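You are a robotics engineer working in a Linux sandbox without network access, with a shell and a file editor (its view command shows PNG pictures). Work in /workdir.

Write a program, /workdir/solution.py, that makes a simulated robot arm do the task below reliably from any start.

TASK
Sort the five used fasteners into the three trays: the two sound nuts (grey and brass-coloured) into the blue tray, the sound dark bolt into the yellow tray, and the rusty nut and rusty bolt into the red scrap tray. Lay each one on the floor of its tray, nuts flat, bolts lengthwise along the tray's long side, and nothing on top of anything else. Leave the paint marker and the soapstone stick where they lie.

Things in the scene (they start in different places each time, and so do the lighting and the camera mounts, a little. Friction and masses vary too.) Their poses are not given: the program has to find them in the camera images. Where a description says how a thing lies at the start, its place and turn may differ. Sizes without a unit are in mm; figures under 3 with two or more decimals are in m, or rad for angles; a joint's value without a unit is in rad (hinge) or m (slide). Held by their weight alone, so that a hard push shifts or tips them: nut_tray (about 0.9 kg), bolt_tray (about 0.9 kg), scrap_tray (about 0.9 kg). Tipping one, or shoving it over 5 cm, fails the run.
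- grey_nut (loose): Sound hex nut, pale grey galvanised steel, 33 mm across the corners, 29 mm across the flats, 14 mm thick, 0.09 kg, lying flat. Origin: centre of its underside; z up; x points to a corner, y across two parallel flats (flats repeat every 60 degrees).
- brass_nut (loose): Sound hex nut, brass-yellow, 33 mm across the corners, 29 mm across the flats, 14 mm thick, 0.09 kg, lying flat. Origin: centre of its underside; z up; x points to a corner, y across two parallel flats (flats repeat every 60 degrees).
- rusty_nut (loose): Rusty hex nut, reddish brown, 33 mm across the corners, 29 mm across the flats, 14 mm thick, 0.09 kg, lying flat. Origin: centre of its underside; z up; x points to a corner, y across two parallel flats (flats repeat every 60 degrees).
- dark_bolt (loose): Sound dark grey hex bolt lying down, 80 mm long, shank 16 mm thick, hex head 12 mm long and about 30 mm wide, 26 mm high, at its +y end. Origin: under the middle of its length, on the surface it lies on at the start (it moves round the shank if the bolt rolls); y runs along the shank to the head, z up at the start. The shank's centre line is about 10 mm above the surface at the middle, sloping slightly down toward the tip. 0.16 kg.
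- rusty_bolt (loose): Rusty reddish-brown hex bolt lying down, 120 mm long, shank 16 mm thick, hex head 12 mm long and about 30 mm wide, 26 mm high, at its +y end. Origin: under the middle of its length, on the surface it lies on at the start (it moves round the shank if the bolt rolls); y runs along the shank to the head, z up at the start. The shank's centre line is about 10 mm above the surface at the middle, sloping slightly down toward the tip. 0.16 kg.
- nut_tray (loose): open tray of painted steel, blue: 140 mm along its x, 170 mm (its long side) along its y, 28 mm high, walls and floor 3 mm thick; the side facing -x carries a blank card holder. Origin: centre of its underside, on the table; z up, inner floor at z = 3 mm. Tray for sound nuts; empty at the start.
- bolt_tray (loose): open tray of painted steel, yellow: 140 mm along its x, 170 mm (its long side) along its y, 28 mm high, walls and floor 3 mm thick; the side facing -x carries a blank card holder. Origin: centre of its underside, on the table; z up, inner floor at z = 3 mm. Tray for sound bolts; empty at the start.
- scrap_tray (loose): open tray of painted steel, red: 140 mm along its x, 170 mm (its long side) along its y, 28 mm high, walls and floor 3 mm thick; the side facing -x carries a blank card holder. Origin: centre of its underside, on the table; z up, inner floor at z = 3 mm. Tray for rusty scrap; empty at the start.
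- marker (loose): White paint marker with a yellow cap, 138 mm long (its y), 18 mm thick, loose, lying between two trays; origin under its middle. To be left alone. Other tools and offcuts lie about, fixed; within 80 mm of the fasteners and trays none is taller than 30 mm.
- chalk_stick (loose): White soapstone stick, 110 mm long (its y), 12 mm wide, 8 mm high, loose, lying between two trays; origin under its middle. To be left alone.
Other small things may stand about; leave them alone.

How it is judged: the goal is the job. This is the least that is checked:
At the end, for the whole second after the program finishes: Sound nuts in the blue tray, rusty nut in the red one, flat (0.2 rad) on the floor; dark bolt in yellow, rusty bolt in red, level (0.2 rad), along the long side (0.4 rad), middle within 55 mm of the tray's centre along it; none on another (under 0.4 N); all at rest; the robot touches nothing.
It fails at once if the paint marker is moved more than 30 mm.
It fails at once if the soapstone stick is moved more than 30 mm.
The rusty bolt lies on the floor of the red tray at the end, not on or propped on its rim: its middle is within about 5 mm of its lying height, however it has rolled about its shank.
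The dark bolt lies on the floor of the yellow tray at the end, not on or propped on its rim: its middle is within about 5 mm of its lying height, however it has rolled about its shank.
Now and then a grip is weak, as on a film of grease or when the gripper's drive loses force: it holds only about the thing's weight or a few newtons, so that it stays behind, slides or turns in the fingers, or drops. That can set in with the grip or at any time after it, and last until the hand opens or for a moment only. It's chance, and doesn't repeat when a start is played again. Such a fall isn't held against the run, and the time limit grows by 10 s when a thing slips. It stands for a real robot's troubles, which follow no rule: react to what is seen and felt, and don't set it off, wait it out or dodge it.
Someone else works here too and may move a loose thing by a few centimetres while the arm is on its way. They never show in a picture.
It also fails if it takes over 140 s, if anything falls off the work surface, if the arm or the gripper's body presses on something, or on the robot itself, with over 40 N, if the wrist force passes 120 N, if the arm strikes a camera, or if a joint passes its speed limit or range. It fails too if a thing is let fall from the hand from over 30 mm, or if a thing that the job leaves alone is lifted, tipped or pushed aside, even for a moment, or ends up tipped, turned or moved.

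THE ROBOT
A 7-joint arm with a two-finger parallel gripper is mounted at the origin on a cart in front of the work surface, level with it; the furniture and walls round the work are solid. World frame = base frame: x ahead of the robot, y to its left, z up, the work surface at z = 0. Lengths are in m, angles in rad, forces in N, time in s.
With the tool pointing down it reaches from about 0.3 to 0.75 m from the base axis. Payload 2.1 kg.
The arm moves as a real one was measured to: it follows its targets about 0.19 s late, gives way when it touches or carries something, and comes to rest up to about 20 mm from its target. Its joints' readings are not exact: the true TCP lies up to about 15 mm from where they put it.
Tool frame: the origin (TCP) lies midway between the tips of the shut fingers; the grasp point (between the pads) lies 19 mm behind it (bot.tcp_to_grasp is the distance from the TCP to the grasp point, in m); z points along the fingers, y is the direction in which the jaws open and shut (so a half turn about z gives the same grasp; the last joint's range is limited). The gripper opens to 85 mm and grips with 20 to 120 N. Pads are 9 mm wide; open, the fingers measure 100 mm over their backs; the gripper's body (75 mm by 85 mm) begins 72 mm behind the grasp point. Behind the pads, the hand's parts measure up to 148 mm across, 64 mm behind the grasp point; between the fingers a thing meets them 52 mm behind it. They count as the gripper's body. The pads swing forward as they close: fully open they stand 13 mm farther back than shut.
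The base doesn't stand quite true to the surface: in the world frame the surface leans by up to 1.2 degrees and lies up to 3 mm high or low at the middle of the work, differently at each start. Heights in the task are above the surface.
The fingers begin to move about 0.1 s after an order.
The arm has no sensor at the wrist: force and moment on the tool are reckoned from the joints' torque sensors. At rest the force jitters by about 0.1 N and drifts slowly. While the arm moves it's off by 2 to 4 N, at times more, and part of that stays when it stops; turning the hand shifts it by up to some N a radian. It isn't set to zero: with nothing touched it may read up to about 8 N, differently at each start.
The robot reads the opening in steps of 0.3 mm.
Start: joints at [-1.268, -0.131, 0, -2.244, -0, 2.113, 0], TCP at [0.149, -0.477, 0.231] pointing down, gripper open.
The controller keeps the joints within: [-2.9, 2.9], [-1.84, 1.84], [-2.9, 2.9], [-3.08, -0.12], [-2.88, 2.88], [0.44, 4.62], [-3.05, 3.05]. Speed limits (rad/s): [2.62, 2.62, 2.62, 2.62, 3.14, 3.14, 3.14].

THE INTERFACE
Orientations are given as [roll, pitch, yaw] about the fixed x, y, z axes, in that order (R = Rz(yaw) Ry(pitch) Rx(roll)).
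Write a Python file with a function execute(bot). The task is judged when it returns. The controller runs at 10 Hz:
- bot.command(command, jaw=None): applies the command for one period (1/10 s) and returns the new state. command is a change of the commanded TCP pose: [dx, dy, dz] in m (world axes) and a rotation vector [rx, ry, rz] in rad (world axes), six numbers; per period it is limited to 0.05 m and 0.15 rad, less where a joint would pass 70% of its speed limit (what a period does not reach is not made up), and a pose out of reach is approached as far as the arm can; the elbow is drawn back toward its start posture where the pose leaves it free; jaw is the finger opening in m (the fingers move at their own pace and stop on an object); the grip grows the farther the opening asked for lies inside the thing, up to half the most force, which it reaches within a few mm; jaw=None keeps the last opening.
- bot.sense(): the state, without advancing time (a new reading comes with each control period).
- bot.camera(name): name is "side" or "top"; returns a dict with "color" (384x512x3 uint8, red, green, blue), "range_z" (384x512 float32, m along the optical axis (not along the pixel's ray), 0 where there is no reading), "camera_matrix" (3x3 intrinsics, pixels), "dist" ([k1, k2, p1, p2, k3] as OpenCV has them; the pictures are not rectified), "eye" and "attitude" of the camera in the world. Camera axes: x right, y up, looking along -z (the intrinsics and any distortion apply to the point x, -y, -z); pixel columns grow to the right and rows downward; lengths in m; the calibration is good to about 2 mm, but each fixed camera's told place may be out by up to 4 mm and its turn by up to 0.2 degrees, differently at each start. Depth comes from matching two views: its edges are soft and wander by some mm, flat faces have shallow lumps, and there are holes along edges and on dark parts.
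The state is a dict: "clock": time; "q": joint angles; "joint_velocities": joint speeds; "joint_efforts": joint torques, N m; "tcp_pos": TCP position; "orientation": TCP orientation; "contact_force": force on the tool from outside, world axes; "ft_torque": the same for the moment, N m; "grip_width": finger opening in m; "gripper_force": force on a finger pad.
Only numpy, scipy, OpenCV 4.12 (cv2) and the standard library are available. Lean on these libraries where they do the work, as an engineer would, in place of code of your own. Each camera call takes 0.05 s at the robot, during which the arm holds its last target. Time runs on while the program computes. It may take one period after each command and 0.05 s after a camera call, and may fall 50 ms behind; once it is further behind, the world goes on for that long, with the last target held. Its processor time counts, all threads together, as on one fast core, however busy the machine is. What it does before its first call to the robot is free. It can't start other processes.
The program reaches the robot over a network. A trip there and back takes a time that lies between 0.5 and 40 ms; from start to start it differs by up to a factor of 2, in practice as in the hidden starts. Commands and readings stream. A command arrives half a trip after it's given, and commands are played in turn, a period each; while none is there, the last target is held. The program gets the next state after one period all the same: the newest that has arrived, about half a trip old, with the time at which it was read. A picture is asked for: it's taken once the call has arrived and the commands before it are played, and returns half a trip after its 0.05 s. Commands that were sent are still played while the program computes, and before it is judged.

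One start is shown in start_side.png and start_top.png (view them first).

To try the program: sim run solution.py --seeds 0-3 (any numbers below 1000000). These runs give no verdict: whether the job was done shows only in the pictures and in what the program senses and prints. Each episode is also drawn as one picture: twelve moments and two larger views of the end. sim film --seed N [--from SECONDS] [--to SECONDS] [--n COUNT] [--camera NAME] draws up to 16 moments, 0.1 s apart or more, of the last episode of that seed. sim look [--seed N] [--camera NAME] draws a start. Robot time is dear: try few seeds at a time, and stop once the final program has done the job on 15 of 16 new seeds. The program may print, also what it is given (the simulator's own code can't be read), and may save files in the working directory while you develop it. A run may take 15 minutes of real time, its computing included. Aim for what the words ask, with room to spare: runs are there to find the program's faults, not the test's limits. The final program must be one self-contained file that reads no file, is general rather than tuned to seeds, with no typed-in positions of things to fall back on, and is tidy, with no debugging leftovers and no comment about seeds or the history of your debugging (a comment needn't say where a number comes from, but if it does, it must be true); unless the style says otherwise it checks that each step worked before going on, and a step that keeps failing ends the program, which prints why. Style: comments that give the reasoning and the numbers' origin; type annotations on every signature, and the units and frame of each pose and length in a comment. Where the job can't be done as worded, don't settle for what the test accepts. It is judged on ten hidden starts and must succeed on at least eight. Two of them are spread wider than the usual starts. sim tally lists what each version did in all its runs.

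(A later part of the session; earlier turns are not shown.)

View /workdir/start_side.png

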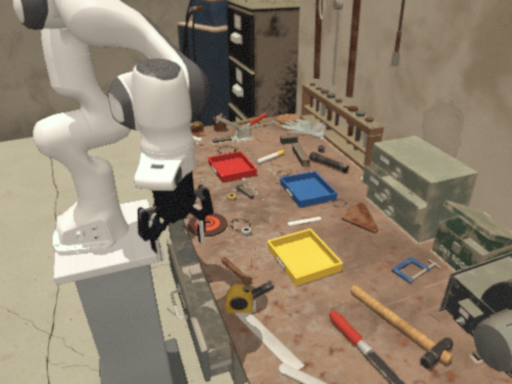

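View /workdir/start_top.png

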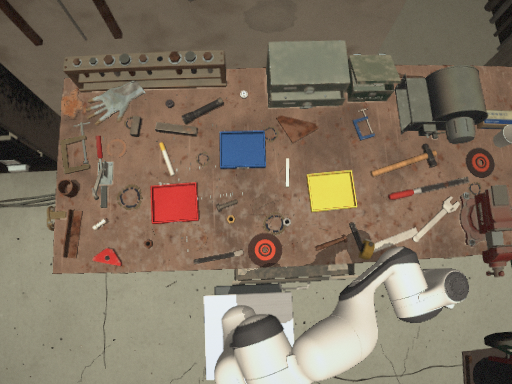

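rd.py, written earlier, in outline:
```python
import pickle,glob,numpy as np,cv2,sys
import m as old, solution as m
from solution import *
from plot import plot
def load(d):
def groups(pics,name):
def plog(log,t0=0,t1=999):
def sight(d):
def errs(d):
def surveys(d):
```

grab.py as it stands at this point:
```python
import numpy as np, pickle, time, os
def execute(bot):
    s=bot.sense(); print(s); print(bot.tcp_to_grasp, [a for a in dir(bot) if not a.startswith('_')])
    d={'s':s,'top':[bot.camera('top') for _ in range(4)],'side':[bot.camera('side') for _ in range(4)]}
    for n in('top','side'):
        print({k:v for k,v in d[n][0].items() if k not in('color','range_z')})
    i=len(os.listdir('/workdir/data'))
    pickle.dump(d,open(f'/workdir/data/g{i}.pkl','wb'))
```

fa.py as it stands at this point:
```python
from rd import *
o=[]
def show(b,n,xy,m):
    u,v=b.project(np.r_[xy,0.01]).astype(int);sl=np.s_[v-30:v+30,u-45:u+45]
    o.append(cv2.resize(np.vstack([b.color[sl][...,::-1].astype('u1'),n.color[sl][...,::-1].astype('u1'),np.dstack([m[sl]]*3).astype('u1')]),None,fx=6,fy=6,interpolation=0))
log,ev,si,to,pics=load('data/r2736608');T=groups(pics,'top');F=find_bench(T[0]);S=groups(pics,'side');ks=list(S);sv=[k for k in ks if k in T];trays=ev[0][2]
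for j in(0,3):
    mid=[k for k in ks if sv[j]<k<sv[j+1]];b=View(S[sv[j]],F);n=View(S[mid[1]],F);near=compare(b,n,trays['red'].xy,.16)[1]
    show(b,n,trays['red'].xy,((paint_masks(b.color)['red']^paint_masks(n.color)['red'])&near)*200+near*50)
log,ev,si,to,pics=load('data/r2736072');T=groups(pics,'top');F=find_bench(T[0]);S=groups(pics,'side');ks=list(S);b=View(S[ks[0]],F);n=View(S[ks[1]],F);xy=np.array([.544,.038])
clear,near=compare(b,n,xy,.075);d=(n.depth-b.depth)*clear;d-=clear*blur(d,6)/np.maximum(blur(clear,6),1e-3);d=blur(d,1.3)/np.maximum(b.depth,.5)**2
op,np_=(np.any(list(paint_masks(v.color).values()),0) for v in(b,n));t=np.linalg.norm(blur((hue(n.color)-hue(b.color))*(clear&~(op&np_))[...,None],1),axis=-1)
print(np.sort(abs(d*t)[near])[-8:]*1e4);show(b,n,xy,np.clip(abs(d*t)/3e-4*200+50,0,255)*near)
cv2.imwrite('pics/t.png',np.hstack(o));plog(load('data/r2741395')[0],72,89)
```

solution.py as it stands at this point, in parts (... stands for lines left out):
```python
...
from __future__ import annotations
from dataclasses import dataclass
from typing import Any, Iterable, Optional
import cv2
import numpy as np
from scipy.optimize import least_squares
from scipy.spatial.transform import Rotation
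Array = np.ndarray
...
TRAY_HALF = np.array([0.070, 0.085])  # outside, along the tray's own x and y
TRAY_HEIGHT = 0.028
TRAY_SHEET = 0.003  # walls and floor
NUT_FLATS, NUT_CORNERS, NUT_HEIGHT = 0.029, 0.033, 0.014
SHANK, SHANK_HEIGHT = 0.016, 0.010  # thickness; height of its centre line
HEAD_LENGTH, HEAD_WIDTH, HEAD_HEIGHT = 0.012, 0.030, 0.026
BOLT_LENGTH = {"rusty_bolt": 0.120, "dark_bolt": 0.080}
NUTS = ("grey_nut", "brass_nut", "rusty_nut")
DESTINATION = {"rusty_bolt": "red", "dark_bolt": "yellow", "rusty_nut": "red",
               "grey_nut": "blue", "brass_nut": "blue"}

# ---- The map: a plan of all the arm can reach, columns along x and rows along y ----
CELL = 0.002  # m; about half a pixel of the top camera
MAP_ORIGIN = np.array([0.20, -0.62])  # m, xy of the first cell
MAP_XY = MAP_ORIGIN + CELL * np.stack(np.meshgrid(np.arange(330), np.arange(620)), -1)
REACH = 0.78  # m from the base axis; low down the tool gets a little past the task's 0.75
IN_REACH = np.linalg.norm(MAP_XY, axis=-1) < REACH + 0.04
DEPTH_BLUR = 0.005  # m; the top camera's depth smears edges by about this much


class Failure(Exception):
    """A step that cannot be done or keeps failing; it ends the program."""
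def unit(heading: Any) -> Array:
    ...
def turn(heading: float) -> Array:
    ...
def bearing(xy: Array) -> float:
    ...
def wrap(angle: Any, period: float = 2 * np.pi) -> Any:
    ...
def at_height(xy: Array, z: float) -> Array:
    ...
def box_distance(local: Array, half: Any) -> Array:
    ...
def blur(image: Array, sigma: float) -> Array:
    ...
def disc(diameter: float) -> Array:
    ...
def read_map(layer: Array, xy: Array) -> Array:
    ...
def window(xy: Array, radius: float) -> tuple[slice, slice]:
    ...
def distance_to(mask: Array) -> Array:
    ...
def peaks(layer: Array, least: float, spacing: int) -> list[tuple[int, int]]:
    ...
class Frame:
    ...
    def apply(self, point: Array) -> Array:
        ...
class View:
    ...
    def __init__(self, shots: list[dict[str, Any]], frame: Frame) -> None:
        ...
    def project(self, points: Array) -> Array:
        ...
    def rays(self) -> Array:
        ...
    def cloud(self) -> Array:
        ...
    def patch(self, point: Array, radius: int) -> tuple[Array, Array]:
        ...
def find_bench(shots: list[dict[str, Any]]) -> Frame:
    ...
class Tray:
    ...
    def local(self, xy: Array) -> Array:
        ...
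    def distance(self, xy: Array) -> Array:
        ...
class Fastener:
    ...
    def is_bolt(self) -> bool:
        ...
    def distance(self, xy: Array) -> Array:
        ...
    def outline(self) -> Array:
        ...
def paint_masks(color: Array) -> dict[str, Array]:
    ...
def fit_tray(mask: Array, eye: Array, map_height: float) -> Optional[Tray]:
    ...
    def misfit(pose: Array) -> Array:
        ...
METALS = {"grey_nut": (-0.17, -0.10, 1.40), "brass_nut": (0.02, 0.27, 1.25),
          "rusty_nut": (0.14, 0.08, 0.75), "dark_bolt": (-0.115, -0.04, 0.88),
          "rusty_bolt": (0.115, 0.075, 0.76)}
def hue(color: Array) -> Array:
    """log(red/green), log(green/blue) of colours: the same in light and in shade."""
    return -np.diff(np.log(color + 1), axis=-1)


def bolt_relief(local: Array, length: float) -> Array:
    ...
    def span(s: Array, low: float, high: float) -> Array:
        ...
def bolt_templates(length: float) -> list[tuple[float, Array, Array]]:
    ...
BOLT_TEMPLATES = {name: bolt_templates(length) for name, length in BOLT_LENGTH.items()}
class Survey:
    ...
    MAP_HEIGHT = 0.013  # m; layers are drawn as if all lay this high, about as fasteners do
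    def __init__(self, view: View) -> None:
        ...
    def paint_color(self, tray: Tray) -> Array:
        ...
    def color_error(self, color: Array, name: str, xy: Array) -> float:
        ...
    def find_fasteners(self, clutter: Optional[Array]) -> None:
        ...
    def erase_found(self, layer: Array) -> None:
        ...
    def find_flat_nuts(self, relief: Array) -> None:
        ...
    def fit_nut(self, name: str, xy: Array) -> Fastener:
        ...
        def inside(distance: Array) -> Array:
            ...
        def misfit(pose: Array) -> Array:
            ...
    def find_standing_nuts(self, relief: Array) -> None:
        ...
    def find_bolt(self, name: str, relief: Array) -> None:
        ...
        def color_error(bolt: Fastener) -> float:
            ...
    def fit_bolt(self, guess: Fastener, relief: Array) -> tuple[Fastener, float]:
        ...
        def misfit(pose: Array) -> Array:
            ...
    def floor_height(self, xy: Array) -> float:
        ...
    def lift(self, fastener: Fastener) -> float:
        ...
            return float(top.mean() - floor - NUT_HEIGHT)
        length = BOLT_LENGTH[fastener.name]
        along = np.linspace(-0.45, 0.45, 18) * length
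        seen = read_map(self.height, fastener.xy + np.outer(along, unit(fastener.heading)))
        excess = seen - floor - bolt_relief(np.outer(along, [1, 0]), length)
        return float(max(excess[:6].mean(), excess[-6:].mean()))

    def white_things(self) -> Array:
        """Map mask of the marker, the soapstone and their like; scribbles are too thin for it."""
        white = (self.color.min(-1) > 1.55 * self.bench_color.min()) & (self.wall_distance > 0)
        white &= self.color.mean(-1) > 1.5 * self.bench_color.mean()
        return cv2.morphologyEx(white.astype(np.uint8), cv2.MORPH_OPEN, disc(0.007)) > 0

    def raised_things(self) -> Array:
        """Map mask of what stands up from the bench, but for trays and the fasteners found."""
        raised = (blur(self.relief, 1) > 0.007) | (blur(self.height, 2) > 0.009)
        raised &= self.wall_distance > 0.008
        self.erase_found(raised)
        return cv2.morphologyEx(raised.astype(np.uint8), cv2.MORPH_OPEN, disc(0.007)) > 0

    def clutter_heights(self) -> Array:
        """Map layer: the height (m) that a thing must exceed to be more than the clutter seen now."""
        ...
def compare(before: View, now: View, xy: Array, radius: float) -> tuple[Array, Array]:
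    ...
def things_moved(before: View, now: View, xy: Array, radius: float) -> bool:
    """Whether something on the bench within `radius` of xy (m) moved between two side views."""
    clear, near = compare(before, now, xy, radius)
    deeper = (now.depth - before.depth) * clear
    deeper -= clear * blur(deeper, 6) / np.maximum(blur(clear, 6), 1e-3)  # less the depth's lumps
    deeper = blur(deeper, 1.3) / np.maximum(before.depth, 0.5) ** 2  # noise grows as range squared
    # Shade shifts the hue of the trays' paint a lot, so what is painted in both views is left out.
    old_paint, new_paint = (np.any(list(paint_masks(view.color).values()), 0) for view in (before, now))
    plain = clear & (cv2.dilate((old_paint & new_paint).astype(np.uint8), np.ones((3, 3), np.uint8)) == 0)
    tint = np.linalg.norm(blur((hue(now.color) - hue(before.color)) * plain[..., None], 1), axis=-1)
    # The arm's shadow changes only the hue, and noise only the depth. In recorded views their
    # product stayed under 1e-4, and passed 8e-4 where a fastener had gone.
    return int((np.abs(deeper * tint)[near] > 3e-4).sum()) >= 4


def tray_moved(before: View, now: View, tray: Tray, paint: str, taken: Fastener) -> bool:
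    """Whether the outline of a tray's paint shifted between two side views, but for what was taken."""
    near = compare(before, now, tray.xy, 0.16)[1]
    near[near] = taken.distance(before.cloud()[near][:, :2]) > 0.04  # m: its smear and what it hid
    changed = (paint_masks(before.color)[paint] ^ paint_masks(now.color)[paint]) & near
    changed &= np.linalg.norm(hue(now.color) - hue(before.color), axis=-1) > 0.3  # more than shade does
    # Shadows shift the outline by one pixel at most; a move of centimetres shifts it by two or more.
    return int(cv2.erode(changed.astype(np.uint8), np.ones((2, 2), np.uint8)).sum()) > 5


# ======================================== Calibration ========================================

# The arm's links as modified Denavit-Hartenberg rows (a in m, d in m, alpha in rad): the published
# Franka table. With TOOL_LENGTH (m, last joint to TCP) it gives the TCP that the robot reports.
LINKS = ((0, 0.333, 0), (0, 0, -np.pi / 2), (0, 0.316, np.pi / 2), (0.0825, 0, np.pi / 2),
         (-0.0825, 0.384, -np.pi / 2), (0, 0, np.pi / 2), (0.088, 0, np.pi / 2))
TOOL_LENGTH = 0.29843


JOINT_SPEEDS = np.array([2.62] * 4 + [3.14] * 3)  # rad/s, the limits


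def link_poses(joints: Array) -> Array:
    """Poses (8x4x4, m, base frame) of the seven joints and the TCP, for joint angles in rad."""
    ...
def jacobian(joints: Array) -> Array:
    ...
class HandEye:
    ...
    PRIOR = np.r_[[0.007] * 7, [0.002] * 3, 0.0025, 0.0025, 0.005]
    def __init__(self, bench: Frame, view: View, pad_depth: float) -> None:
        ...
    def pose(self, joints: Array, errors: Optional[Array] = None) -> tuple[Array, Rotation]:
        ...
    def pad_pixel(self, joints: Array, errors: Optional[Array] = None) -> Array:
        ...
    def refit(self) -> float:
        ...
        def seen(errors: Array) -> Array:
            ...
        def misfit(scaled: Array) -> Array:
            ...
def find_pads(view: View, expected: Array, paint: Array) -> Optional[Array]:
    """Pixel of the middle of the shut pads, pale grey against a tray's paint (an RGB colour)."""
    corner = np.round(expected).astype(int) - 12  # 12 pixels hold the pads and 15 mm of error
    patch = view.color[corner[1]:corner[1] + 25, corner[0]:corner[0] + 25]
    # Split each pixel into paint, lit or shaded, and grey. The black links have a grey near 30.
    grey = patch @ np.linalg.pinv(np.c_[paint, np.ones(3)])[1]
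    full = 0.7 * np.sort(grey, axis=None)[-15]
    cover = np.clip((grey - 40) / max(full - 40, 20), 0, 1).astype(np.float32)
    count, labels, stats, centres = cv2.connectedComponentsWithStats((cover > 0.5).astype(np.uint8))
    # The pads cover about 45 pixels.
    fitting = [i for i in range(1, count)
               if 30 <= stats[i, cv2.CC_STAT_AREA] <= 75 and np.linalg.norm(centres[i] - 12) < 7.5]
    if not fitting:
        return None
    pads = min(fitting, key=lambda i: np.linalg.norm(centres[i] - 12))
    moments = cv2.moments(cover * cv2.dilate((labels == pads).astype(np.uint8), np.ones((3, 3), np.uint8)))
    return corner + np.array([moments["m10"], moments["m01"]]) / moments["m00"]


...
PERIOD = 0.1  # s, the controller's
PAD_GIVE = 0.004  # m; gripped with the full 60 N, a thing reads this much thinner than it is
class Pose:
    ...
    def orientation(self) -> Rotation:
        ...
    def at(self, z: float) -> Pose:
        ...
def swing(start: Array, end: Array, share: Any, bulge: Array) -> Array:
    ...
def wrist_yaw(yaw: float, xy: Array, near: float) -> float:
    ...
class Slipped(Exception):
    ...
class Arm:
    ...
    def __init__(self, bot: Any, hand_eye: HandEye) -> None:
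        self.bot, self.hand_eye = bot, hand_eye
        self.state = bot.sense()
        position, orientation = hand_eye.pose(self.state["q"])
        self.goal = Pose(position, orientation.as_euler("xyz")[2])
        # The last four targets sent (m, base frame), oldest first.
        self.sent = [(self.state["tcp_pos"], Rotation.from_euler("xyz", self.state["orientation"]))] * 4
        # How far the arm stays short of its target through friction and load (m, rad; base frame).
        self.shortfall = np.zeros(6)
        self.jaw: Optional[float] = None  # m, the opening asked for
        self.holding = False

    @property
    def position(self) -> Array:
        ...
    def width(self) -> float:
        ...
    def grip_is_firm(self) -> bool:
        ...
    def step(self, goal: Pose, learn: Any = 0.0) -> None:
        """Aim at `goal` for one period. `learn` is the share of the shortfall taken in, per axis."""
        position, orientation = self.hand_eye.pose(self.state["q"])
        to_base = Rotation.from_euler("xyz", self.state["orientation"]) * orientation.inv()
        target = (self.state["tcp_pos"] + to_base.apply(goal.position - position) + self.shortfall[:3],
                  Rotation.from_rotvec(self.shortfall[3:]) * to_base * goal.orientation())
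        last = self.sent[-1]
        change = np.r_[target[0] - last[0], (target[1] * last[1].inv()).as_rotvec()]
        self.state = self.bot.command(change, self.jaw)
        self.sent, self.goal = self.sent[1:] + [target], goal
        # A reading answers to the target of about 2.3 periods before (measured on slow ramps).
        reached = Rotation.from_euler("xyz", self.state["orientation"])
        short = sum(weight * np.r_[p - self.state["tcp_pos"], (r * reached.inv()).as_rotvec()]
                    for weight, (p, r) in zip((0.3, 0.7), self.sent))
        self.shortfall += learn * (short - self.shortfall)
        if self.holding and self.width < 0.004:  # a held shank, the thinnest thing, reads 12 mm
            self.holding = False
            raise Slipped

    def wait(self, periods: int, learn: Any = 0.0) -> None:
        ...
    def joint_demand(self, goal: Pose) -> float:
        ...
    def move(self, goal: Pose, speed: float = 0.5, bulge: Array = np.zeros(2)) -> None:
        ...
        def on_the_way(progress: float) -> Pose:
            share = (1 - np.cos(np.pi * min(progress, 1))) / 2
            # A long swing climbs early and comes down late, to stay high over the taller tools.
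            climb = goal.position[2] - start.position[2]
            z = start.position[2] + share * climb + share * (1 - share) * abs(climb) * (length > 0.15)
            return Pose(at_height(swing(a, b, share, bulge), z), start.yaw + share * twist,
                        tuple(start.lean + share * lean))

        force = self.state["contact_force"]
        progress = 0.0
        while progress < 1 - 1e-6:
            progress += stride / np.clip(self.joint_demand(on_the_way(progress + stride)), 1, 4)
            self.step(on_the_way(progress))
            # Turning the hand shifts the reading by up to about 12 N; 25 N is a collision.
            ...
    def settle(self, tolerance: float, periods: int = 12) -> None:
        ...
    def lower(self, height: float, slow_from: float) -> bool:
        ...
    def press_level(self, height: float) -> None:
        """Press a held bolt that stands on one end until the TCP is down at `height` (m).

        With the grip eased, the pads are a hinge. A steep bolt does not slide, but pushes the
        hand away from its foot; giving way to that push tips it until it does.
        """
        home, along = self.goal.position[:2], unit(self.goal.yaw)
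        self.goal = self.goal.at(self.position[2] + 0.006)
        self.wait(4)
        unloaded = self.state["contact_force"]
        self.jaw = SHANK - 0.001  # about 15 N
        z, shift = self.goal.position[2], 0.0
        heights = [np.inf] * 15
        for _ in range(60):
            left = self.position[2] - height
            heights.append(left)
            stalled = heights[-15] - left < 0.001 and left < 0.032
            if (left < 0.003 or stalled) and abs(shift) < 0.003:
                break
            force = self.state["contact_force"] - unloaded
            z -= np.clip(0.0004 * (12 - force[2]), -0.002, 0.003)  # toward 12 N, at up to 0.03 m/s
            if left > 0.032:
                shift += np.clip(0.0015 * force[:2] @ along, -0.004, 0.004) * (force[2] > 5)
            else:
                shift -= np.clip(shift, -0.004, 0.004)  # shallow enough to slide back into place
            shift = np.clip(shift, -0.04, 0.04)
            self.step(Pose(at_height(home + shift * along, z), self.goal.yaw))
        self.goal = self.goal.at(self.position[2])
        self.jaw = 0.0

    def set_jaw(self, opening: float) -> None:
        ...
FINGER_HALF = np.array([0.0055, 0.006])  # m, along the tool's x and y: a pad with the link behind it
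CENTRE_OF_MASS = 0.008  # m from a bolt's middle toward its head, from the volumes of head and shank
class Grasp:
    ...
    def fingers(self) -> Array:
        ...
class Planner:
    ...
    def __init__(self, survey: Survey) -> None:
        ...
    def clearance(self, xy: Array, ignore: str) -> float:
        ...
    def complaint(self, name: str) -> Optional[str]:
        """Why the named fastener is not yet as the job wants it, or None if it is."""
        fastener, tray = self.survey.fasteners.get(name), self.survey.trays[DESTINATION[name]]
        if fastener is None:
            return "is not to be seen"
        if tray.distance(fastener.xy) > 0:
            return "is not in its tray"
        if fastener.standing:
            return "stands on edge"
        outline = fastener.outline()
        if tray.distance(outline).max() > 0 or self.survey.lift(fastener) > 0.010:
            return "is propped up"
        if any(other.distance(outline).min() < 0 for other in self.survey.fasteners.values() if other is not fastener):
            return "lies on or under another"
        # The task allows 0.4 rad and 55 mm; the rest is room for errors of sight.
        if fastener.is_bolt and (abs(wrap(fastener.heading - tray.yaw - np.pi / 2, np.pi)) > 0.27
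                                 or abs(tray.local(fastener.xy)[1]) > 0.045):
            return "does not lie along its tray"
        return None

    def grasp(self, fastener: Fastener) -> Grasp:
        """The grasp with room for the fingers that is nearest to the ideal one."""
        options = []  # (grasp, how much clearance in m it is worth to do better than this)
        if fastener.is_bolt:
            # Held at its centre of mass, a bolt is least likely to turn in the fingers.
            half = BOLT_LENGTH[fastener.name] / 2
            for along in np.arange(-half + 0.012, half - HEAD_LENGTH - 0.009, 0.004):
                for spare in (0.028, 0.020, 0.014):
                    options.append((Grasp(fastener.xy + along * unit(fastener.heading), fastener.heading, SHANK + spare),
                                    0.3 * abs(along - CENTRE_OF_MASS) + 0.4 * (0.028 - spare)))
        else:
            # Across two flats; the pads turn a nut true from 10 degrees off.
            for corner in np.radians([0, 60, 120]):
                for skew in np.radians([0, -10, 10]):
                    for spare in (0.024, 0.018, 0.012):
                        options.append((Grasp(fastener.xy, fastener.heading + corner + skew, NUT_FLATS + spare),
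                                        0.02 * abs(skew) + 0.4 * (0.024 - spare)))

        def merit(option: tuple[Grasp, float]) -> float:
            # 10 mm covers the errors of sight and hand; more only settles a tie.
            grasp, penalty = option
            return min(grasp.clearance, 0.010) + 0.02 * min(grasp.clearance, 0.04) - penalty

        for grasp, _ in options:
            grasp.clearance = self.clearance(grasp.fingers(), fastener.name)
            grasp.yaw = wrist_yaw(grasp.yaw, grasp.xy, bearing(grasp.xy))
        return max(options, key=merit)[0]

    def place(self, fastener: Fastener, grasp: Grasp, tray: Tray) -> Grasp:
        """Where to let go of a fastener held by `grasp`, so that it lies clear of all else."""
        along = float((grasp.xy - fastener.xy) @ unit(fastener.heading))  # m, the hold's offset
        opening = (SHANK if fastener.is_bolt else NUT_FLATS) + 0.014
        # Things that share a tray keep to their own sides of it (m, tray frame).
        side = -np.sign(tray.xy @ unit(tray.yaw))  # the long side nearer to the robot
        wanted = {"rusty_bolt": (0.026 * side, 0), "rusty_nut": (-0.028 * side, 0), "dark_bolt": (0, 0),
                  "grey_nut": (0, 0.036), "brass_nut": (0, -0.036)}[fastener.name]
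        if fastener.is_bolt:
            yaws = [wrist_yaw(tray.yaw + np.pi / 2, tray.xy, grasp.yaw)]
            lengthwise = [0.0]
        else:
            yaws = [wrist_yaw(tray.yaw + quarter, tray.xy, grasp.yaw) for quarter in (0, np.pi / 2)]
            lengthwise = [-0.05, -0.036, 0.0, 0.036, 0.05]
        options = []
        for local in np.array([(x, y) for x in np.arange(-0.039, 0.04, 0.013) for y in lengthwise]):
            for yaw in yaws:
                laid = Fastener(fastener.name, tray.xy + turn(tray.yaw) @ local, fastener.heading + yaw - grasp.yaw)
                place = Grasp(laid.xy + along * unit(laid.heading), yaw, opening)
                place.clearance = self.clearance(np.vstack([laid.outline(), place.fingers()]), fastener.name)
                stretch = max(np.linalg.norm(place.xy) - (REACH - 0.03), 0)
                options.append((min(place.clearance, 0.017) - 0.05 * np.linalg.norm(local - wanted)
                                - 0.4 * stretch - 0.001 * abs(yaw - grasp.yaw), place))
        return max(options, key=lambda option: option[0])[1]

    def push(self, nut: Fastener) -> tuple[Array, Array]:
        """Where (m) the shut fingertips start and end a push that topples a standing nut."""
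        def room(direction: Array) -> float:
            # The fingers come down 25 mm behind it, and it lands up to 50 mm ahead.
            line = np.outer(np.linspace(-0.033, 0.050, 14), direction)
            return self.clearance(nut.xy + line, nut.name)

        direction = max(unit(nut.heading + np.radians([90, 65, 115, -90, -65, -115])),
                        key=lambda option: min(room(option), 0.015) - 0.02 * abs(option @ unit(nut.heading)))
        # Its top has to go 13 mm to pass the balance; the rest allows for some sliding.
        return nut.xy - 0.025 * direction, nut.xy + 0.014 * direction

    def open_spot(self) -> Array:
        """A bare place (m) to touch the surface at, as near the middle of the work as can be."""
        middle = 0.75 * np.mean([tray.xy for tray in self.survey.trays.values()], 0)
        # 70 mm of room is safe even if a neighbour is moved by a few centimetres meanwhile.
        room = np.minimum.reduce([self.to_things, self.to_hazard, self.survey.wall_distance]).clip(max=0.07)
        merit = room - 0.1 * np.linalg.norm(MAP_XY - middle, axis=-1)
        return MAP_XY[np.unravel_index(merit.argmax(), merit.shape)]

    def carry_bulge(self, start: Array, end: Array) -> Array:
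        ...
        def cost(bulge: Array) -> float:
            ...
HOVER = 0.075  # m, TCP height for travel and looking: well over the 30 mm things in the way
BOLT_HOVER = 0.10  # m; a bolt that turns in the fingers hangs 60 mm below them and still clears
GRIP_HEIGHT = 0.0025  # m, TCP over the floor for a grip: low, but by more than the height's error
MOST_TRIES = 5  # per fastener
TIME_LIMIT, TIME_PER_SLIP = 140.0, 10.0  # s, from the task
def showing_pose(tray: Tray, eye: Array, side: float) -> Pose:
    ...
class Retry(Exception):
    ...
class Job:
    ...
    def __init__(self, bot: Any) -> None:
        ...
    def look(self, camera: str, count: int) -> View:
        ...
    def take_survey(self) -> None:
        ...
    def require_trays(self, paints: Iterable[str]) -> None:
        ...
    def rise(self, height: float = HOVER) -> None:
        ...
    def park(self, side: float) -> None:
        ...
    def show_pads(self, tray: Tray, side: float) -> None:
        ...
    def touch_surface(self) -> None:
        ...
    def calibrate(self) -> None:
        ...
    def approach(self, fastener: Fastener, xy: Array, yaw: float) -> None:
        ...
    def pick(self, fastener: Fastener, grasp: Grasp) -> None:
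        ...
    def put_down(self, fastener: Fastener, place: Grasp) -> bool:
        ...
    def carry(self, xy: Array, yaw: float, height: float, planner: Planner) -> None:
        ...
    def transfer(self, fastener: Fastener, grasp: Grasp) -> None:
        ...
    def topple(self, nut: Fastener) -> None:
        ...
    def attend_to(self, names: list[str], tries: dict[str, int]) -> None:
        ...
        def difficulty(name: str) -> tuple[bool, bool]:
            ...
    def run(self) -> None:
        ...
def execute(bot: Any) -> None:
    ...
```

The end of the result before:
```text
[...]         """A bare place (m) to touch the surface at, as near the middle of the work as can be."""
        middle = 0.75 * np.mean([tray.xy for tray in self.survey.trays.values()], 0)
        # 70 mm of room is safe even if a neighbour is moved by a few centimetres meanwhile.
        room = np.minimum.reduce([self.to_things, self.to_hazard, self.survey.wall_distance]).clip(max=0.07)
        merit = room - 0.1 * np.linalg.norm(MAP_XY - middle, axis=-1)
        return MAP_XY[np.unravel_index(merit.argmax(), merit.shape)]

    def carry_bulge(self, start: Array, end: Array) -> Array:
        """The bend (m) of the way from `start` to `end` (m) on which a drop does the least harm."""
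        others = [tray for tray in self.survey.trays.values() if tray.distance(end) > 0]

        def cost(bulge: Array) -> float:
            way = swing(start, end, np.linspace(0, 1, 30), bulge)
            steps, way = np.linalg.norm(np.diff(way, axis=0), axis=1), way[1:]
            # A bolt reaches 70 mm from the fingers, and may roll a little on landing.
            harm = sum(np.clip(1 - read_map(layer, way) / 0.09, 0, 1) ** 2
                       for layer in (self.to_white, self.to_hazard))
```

```bash
cd /workdir; python3 - <<'E'
s=open('solution.py').read()
def rep(a,b):
    global s
    assert s.count(a)==1,(s.count(a),a);s=s.replace(a,b)
def between(a,b,new):
    global s
    i=s.index(a);j=s.index(b,i);s=s[:i]+new+s[j:]
between("    def white_things(","    def raised_things(",'''    def white_things(self) -> Array:
        """Map mask of the marker, the soapstone and their like; scribbles are too thin for it."""
        # They show about twice as bright as the bench.
        white = self.color.mean(-1) > 1.4 * self.bench_color.mean()
        white |= paint_masks(self.color)["yellow"]  # the marker's cap
        white &= (self.wall_distance > 0) & ~self.paint & (blur(self.relief, 2) > 0.001)
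        self.erase_found(white)
        return cv2.morphologyEx(white.astype(np.uint8), cv2.MORPH_OPEN, disc(0.007)) > 0

''')
between("    # Split each pixel into paint, lit","    count, labels",'''    # Split each pixel into paint, lit or shaded, and grey.
    grey = patch @ np.linalg.pinv(np.c_[paint, np.ones(3)])[1]
    # The pads must be paler than the black links, the darkest pixels, whose grey rises with glare.
    black = np.median(grey.ravel()[np.argsort(patch.sum(-1), axis=None)[:30]]) + 12
    full = 0.7 * np.sort(grey, axis=None)[-15]  # the seam between the pads still counts as pad
    cover = np.clip((grey - black) / max(full - black, 20), 0, 1).astype(np.float32)
''')
rep("  # about 15 N\n","  # about 10 N\n")
rep("""In recorded views their
    # product stayed under 1e-4, and passed 8e-4 where a fastener had gone.""","""In recorded views their
    # product is mostly under 1e-4, and over 8e-4 where a fastener has gone.""")
rep("by up to about 12 N; 25 N","by up to about 15 N; 25 N")
rep("of colours: the same in light and in shade.","of colours: nearly the same in light and in shade.")
rep("m from the base axis; low down the tool gets a little past the task's 0.75","m from the base axis; by the links' lengths the arm is at full stretch at 0.80")
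rep("TOOL_LENGTH = 0.29843\n\n\n","TOOL_LENGTH = 0.29843\n")
rep("    # Shadows shift the outline by one pixel at most; a move of centimetres shifts it by two or more.","    # Shade frays the outline by a pixel; a move of centimetres shifts it by two or more.")
rep('''        if tray.distance(outline).max() > 0 or self.survey.lift(fastener) > 0.010:
            return "is propped up"
        if any(other.distance(outline).min() < 0 for other in self.survey.fasteners.values() if other is not fastener):
''','''        # The rim lifts an end by over 20 mm; the depth's lumps come to about 6 mm.
        if tray.distance(outline).max() > 0.002 or self.survey.lift(fastener) > 0.010:
            return "is propped up"
        others = [other for other in self.survey.fasteners.values() if other is not fastener]
        if any(other.distance(outline).min() < 0 for other in others):
''')
rep('''        options = []  # (grasp, how much clearance in m it is worth to do better than this)''','''        options = []  # (grasp, its distance from the ideal, priced in m of clearance)''')
rep('''                for spare in (0.028, 0.020, 0.014):
                    options.append((Grasp(fastener.xy + along * unit(fastener.heading), fastener.heading, SHANK + spare),
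''','''                xy = fastener.xy + along * unit(fastener.heading)
                for spare in (0.028, 0.020, 0.014):  # m of opening beyond the thing's width
                    options.append((Grasp(xy, fastener.heading, SHANK + spare),
''')
rep("the pads turn a nut true from 10 degrees off.","10 degrees off, the pads still bear on them.")
rep('''                    for spare in (0.024, 0.018, 0.012):
                        options.append((Grasp(fastener.xy, fastener.heading + corner + skew, NUT_FLATS + spare),
''','''                    yaw = fastener.heading + corner + skew
                    for spare in (0.024, 0.018, 0.012):
                        options.append((Grasp(fastener.xy, yaw, NUT_FLATS + spare),
''')
rep('''                laid = Fastener(fastener.name, tray.xy + turn(tray.yaw) @ local, fastener.heading + yaw - grasp.yaw)
''','''                heading = fastener.heading + yaw - grasp.yaw
                laid = Fastener(fastener.name, tray.xy + turn(tray.yaw) @ local, heading)
''')
rep("place = Grasp(laid.xy + along * unit(laid.heading), yaw, opening)","place = Grasp(laid.xy + along * unit(heading), yaw, opening)")
rep('''                place.clearance = self.clearance(np.vstack([laid.outline(), place.fingers()]), fastener.name)
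''','''                footprint = np.vstack([laid.outline(), place.fingers()])
                place.clearance = self.clearance(footprint, fastener.name)
                # Room comes first, up to 17 mm; then an easy reach, its own side, and little turning.
''')
rep('''        opening = (SHANK if fastener.is_bolt else NUT_FLATS) + 0.014
''','''        opening = (SHANK if fastener.is_bolt else NUT_FLATS) + 0.014  # m: 7 mm free on each side
''')
rep("            lengthwise = [0.0]\n","            lengthwise = [0.0]  # m, places to try along the tray\n")
rep('''        direction = max(unit(nut.heading + np.radians([90, 65, 115, -90, -65, -115])),
                        key=lambda option: min(room(option), 0.015) - 0.02 * abs(option @ unit(nut.heading)))
''','''        # Square to a face if there is room, otherwise up to 25 degrees off.
        lengthwise = unit(nut.heading)
        direction = max(unit(nut.heading + np.radians([90, 65, 115, -90, -65, -115])),
                        key=lambda option: min(room(option), 0.015) - 0.02 * abs(option @ lengthwise))
''')
rep('''        room = np.minimum.reduce([self.to_things, self.to_hazard, self.survey.wall_distance]).clip(max=0.07)
        merit = room - 0.1''','''        room = np.minimum.reduce([self.to_things, self.to_hazard, self.survey.wall_distance])
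        merit = np.minimum(room, 0.07) - 0.1''')
rep('''        home, along = self.goal.position[:2], unit(self.goal.yaw)
        self.goal = self.goal.at(self.position[2] + 0.006)
''','''        home, along = self.goal.position[:2], unit(self.goal.yaw)
        self.goal = self.goal.at(self.position[2] + 0.006)  # off the floor, to zero the force
''')
rep("        z, shift = self.goal.position[2], 0.0\n","        z, shift = self.goal.position[2], 0.0  # m: the goal's height, and its shift along the bolt\n")
rep("            stalled = heights[-15] - left < 0.001 and left < 0.032\n","            stalled = heights[-15] - left < 0.001 and left < 0.032  # level, but lower in the pads\n")
rep('''        self.holding = False

    @property
    def position''','''        self.holding = False  # while set, every step checks that the thing is still there

    @property
    def position''')
open('solution.py','w').write(s)
E
python3 - <<'E'
from rd import *
o=[];ar=[]
for i in range(12):
    d=pickle.load(open(f'data/g{i}.pkl','rb'));S=Survey(View(d['top'],find_bench(d['top'])));S.find_fasteners(None)
    im=S.color[...,::-1].astype('u1').copy();im[S.raised_things()]=(255,0,255);im[S.white_things()]=(0,255,0);o.append(np.ascontiguousarray(im.transpose(1,0,2)[::-1,::-1]));assert len(S.fasteners)==5
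cv2.imwrite('pics/t.png',np.vstack([np.hstack(o[3*j:3*j+3]) for j in range(4)]))
dd=[]
for d in sorted(glob.glob('data/r*'))[1:]:
    log,ev,si,to,pics=load(d);G=groups(pics,'top');F=find_bench(G[0]);S=Survey(View(G[0],F));H=HandEye(F,S.view,.0187)
    for k,(q,px),t in zip(list(G)[1:4],si,sorted(S.trays.values(),key=lambda t:t.xy[1])):
        v=View(G[k],F);p=find_pads(v,H.pad_pixel(q),S.paint_color(t));v.color=v.color*.6+35;p2=find_pads(v,H.pad_pixel(q),S.paint_color(t)*.6+35)
        dd.append([np.nan if x is None else np.linalg.norm(x-px) for x in(p,p2)])
dd=np.array(dd);print(len(dd),np.isnan(dd).sum(0),np.nanmax(dd,0))
E
awk 'length>110{print FNR": "length}' solution.py
```

View /workdir/pics/t.png

```text
42 [0 0] [0.185 0.338]
```

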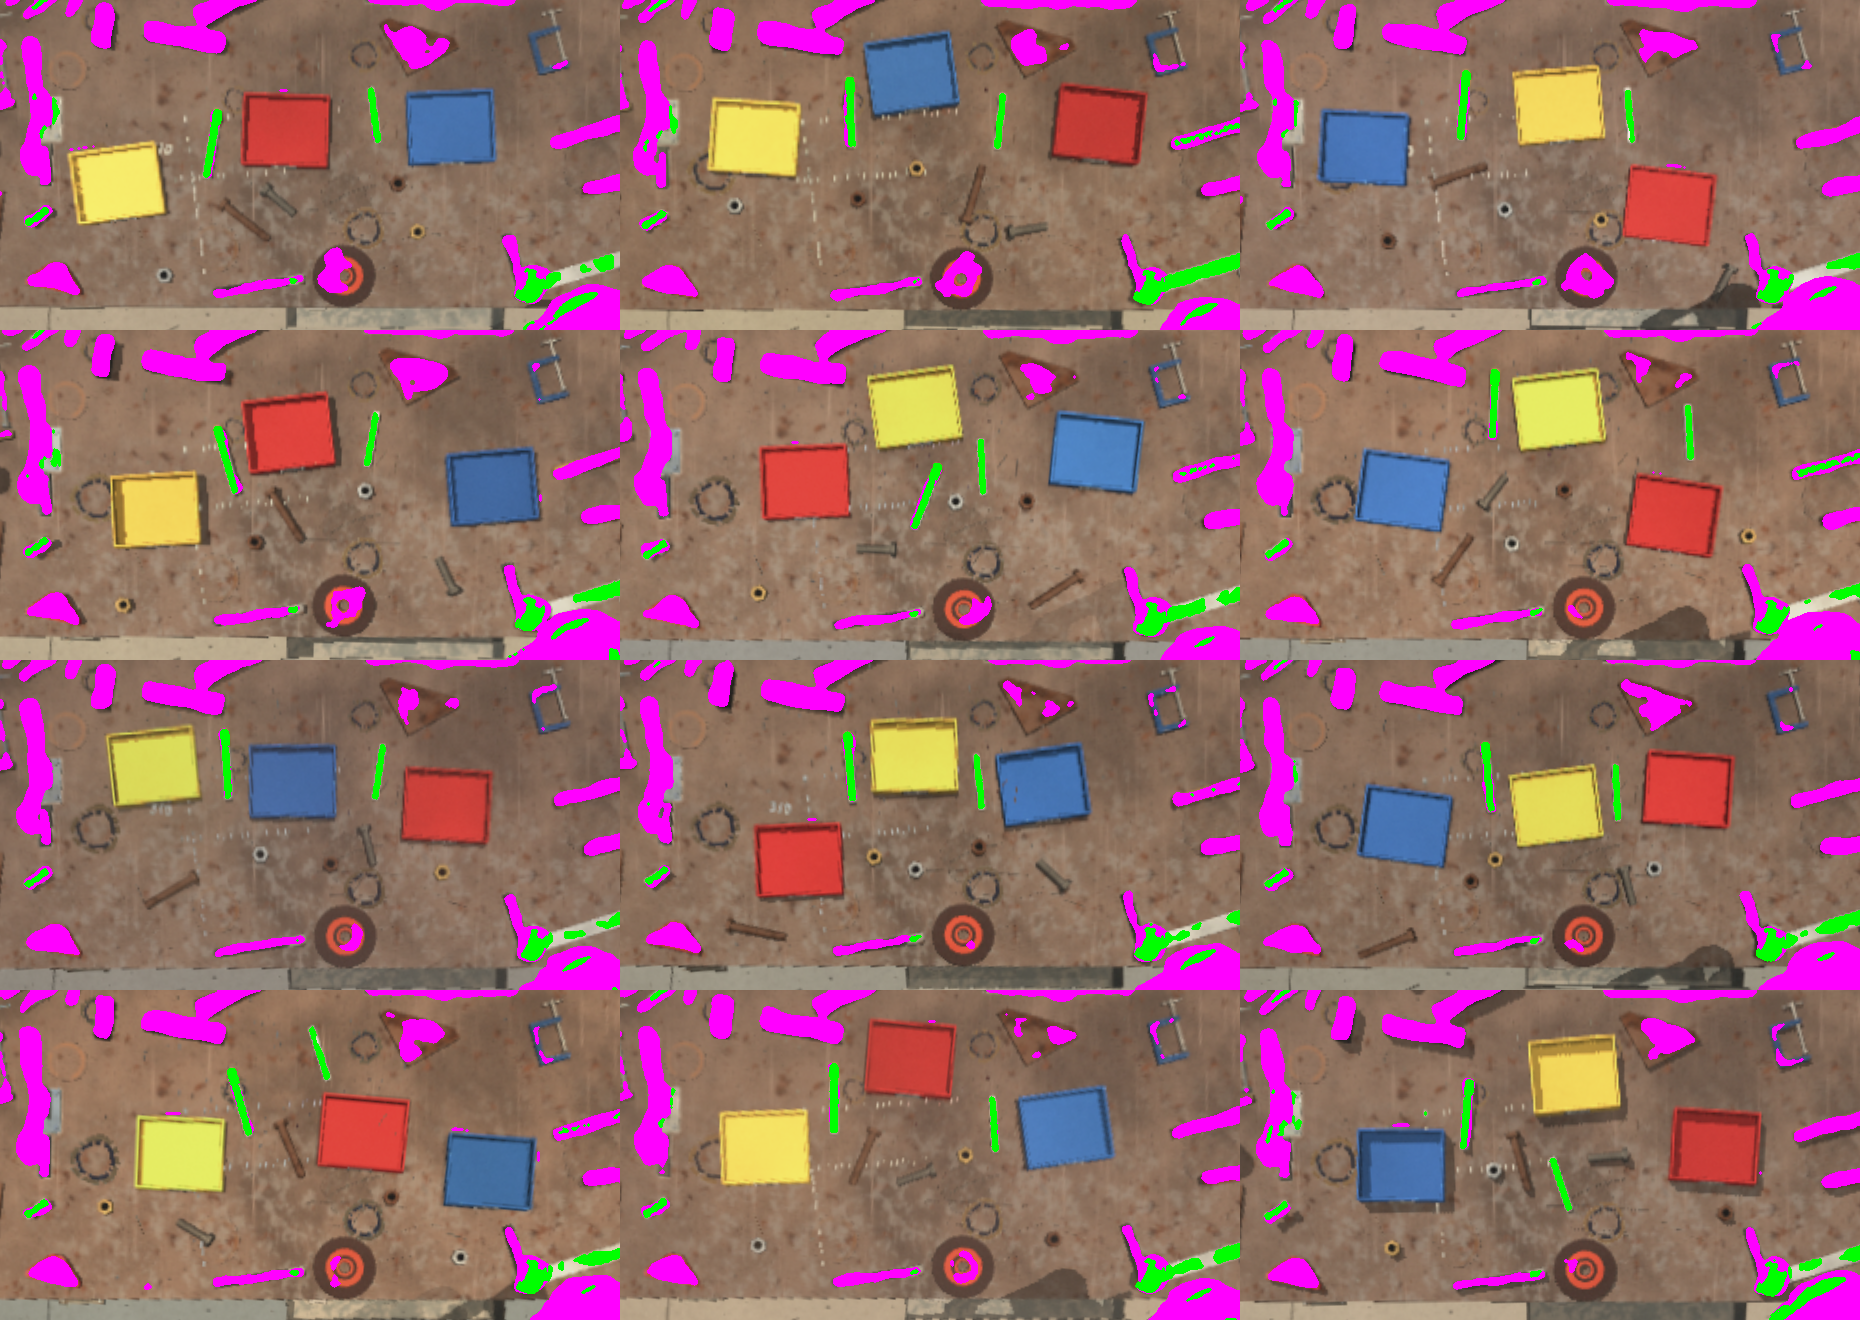

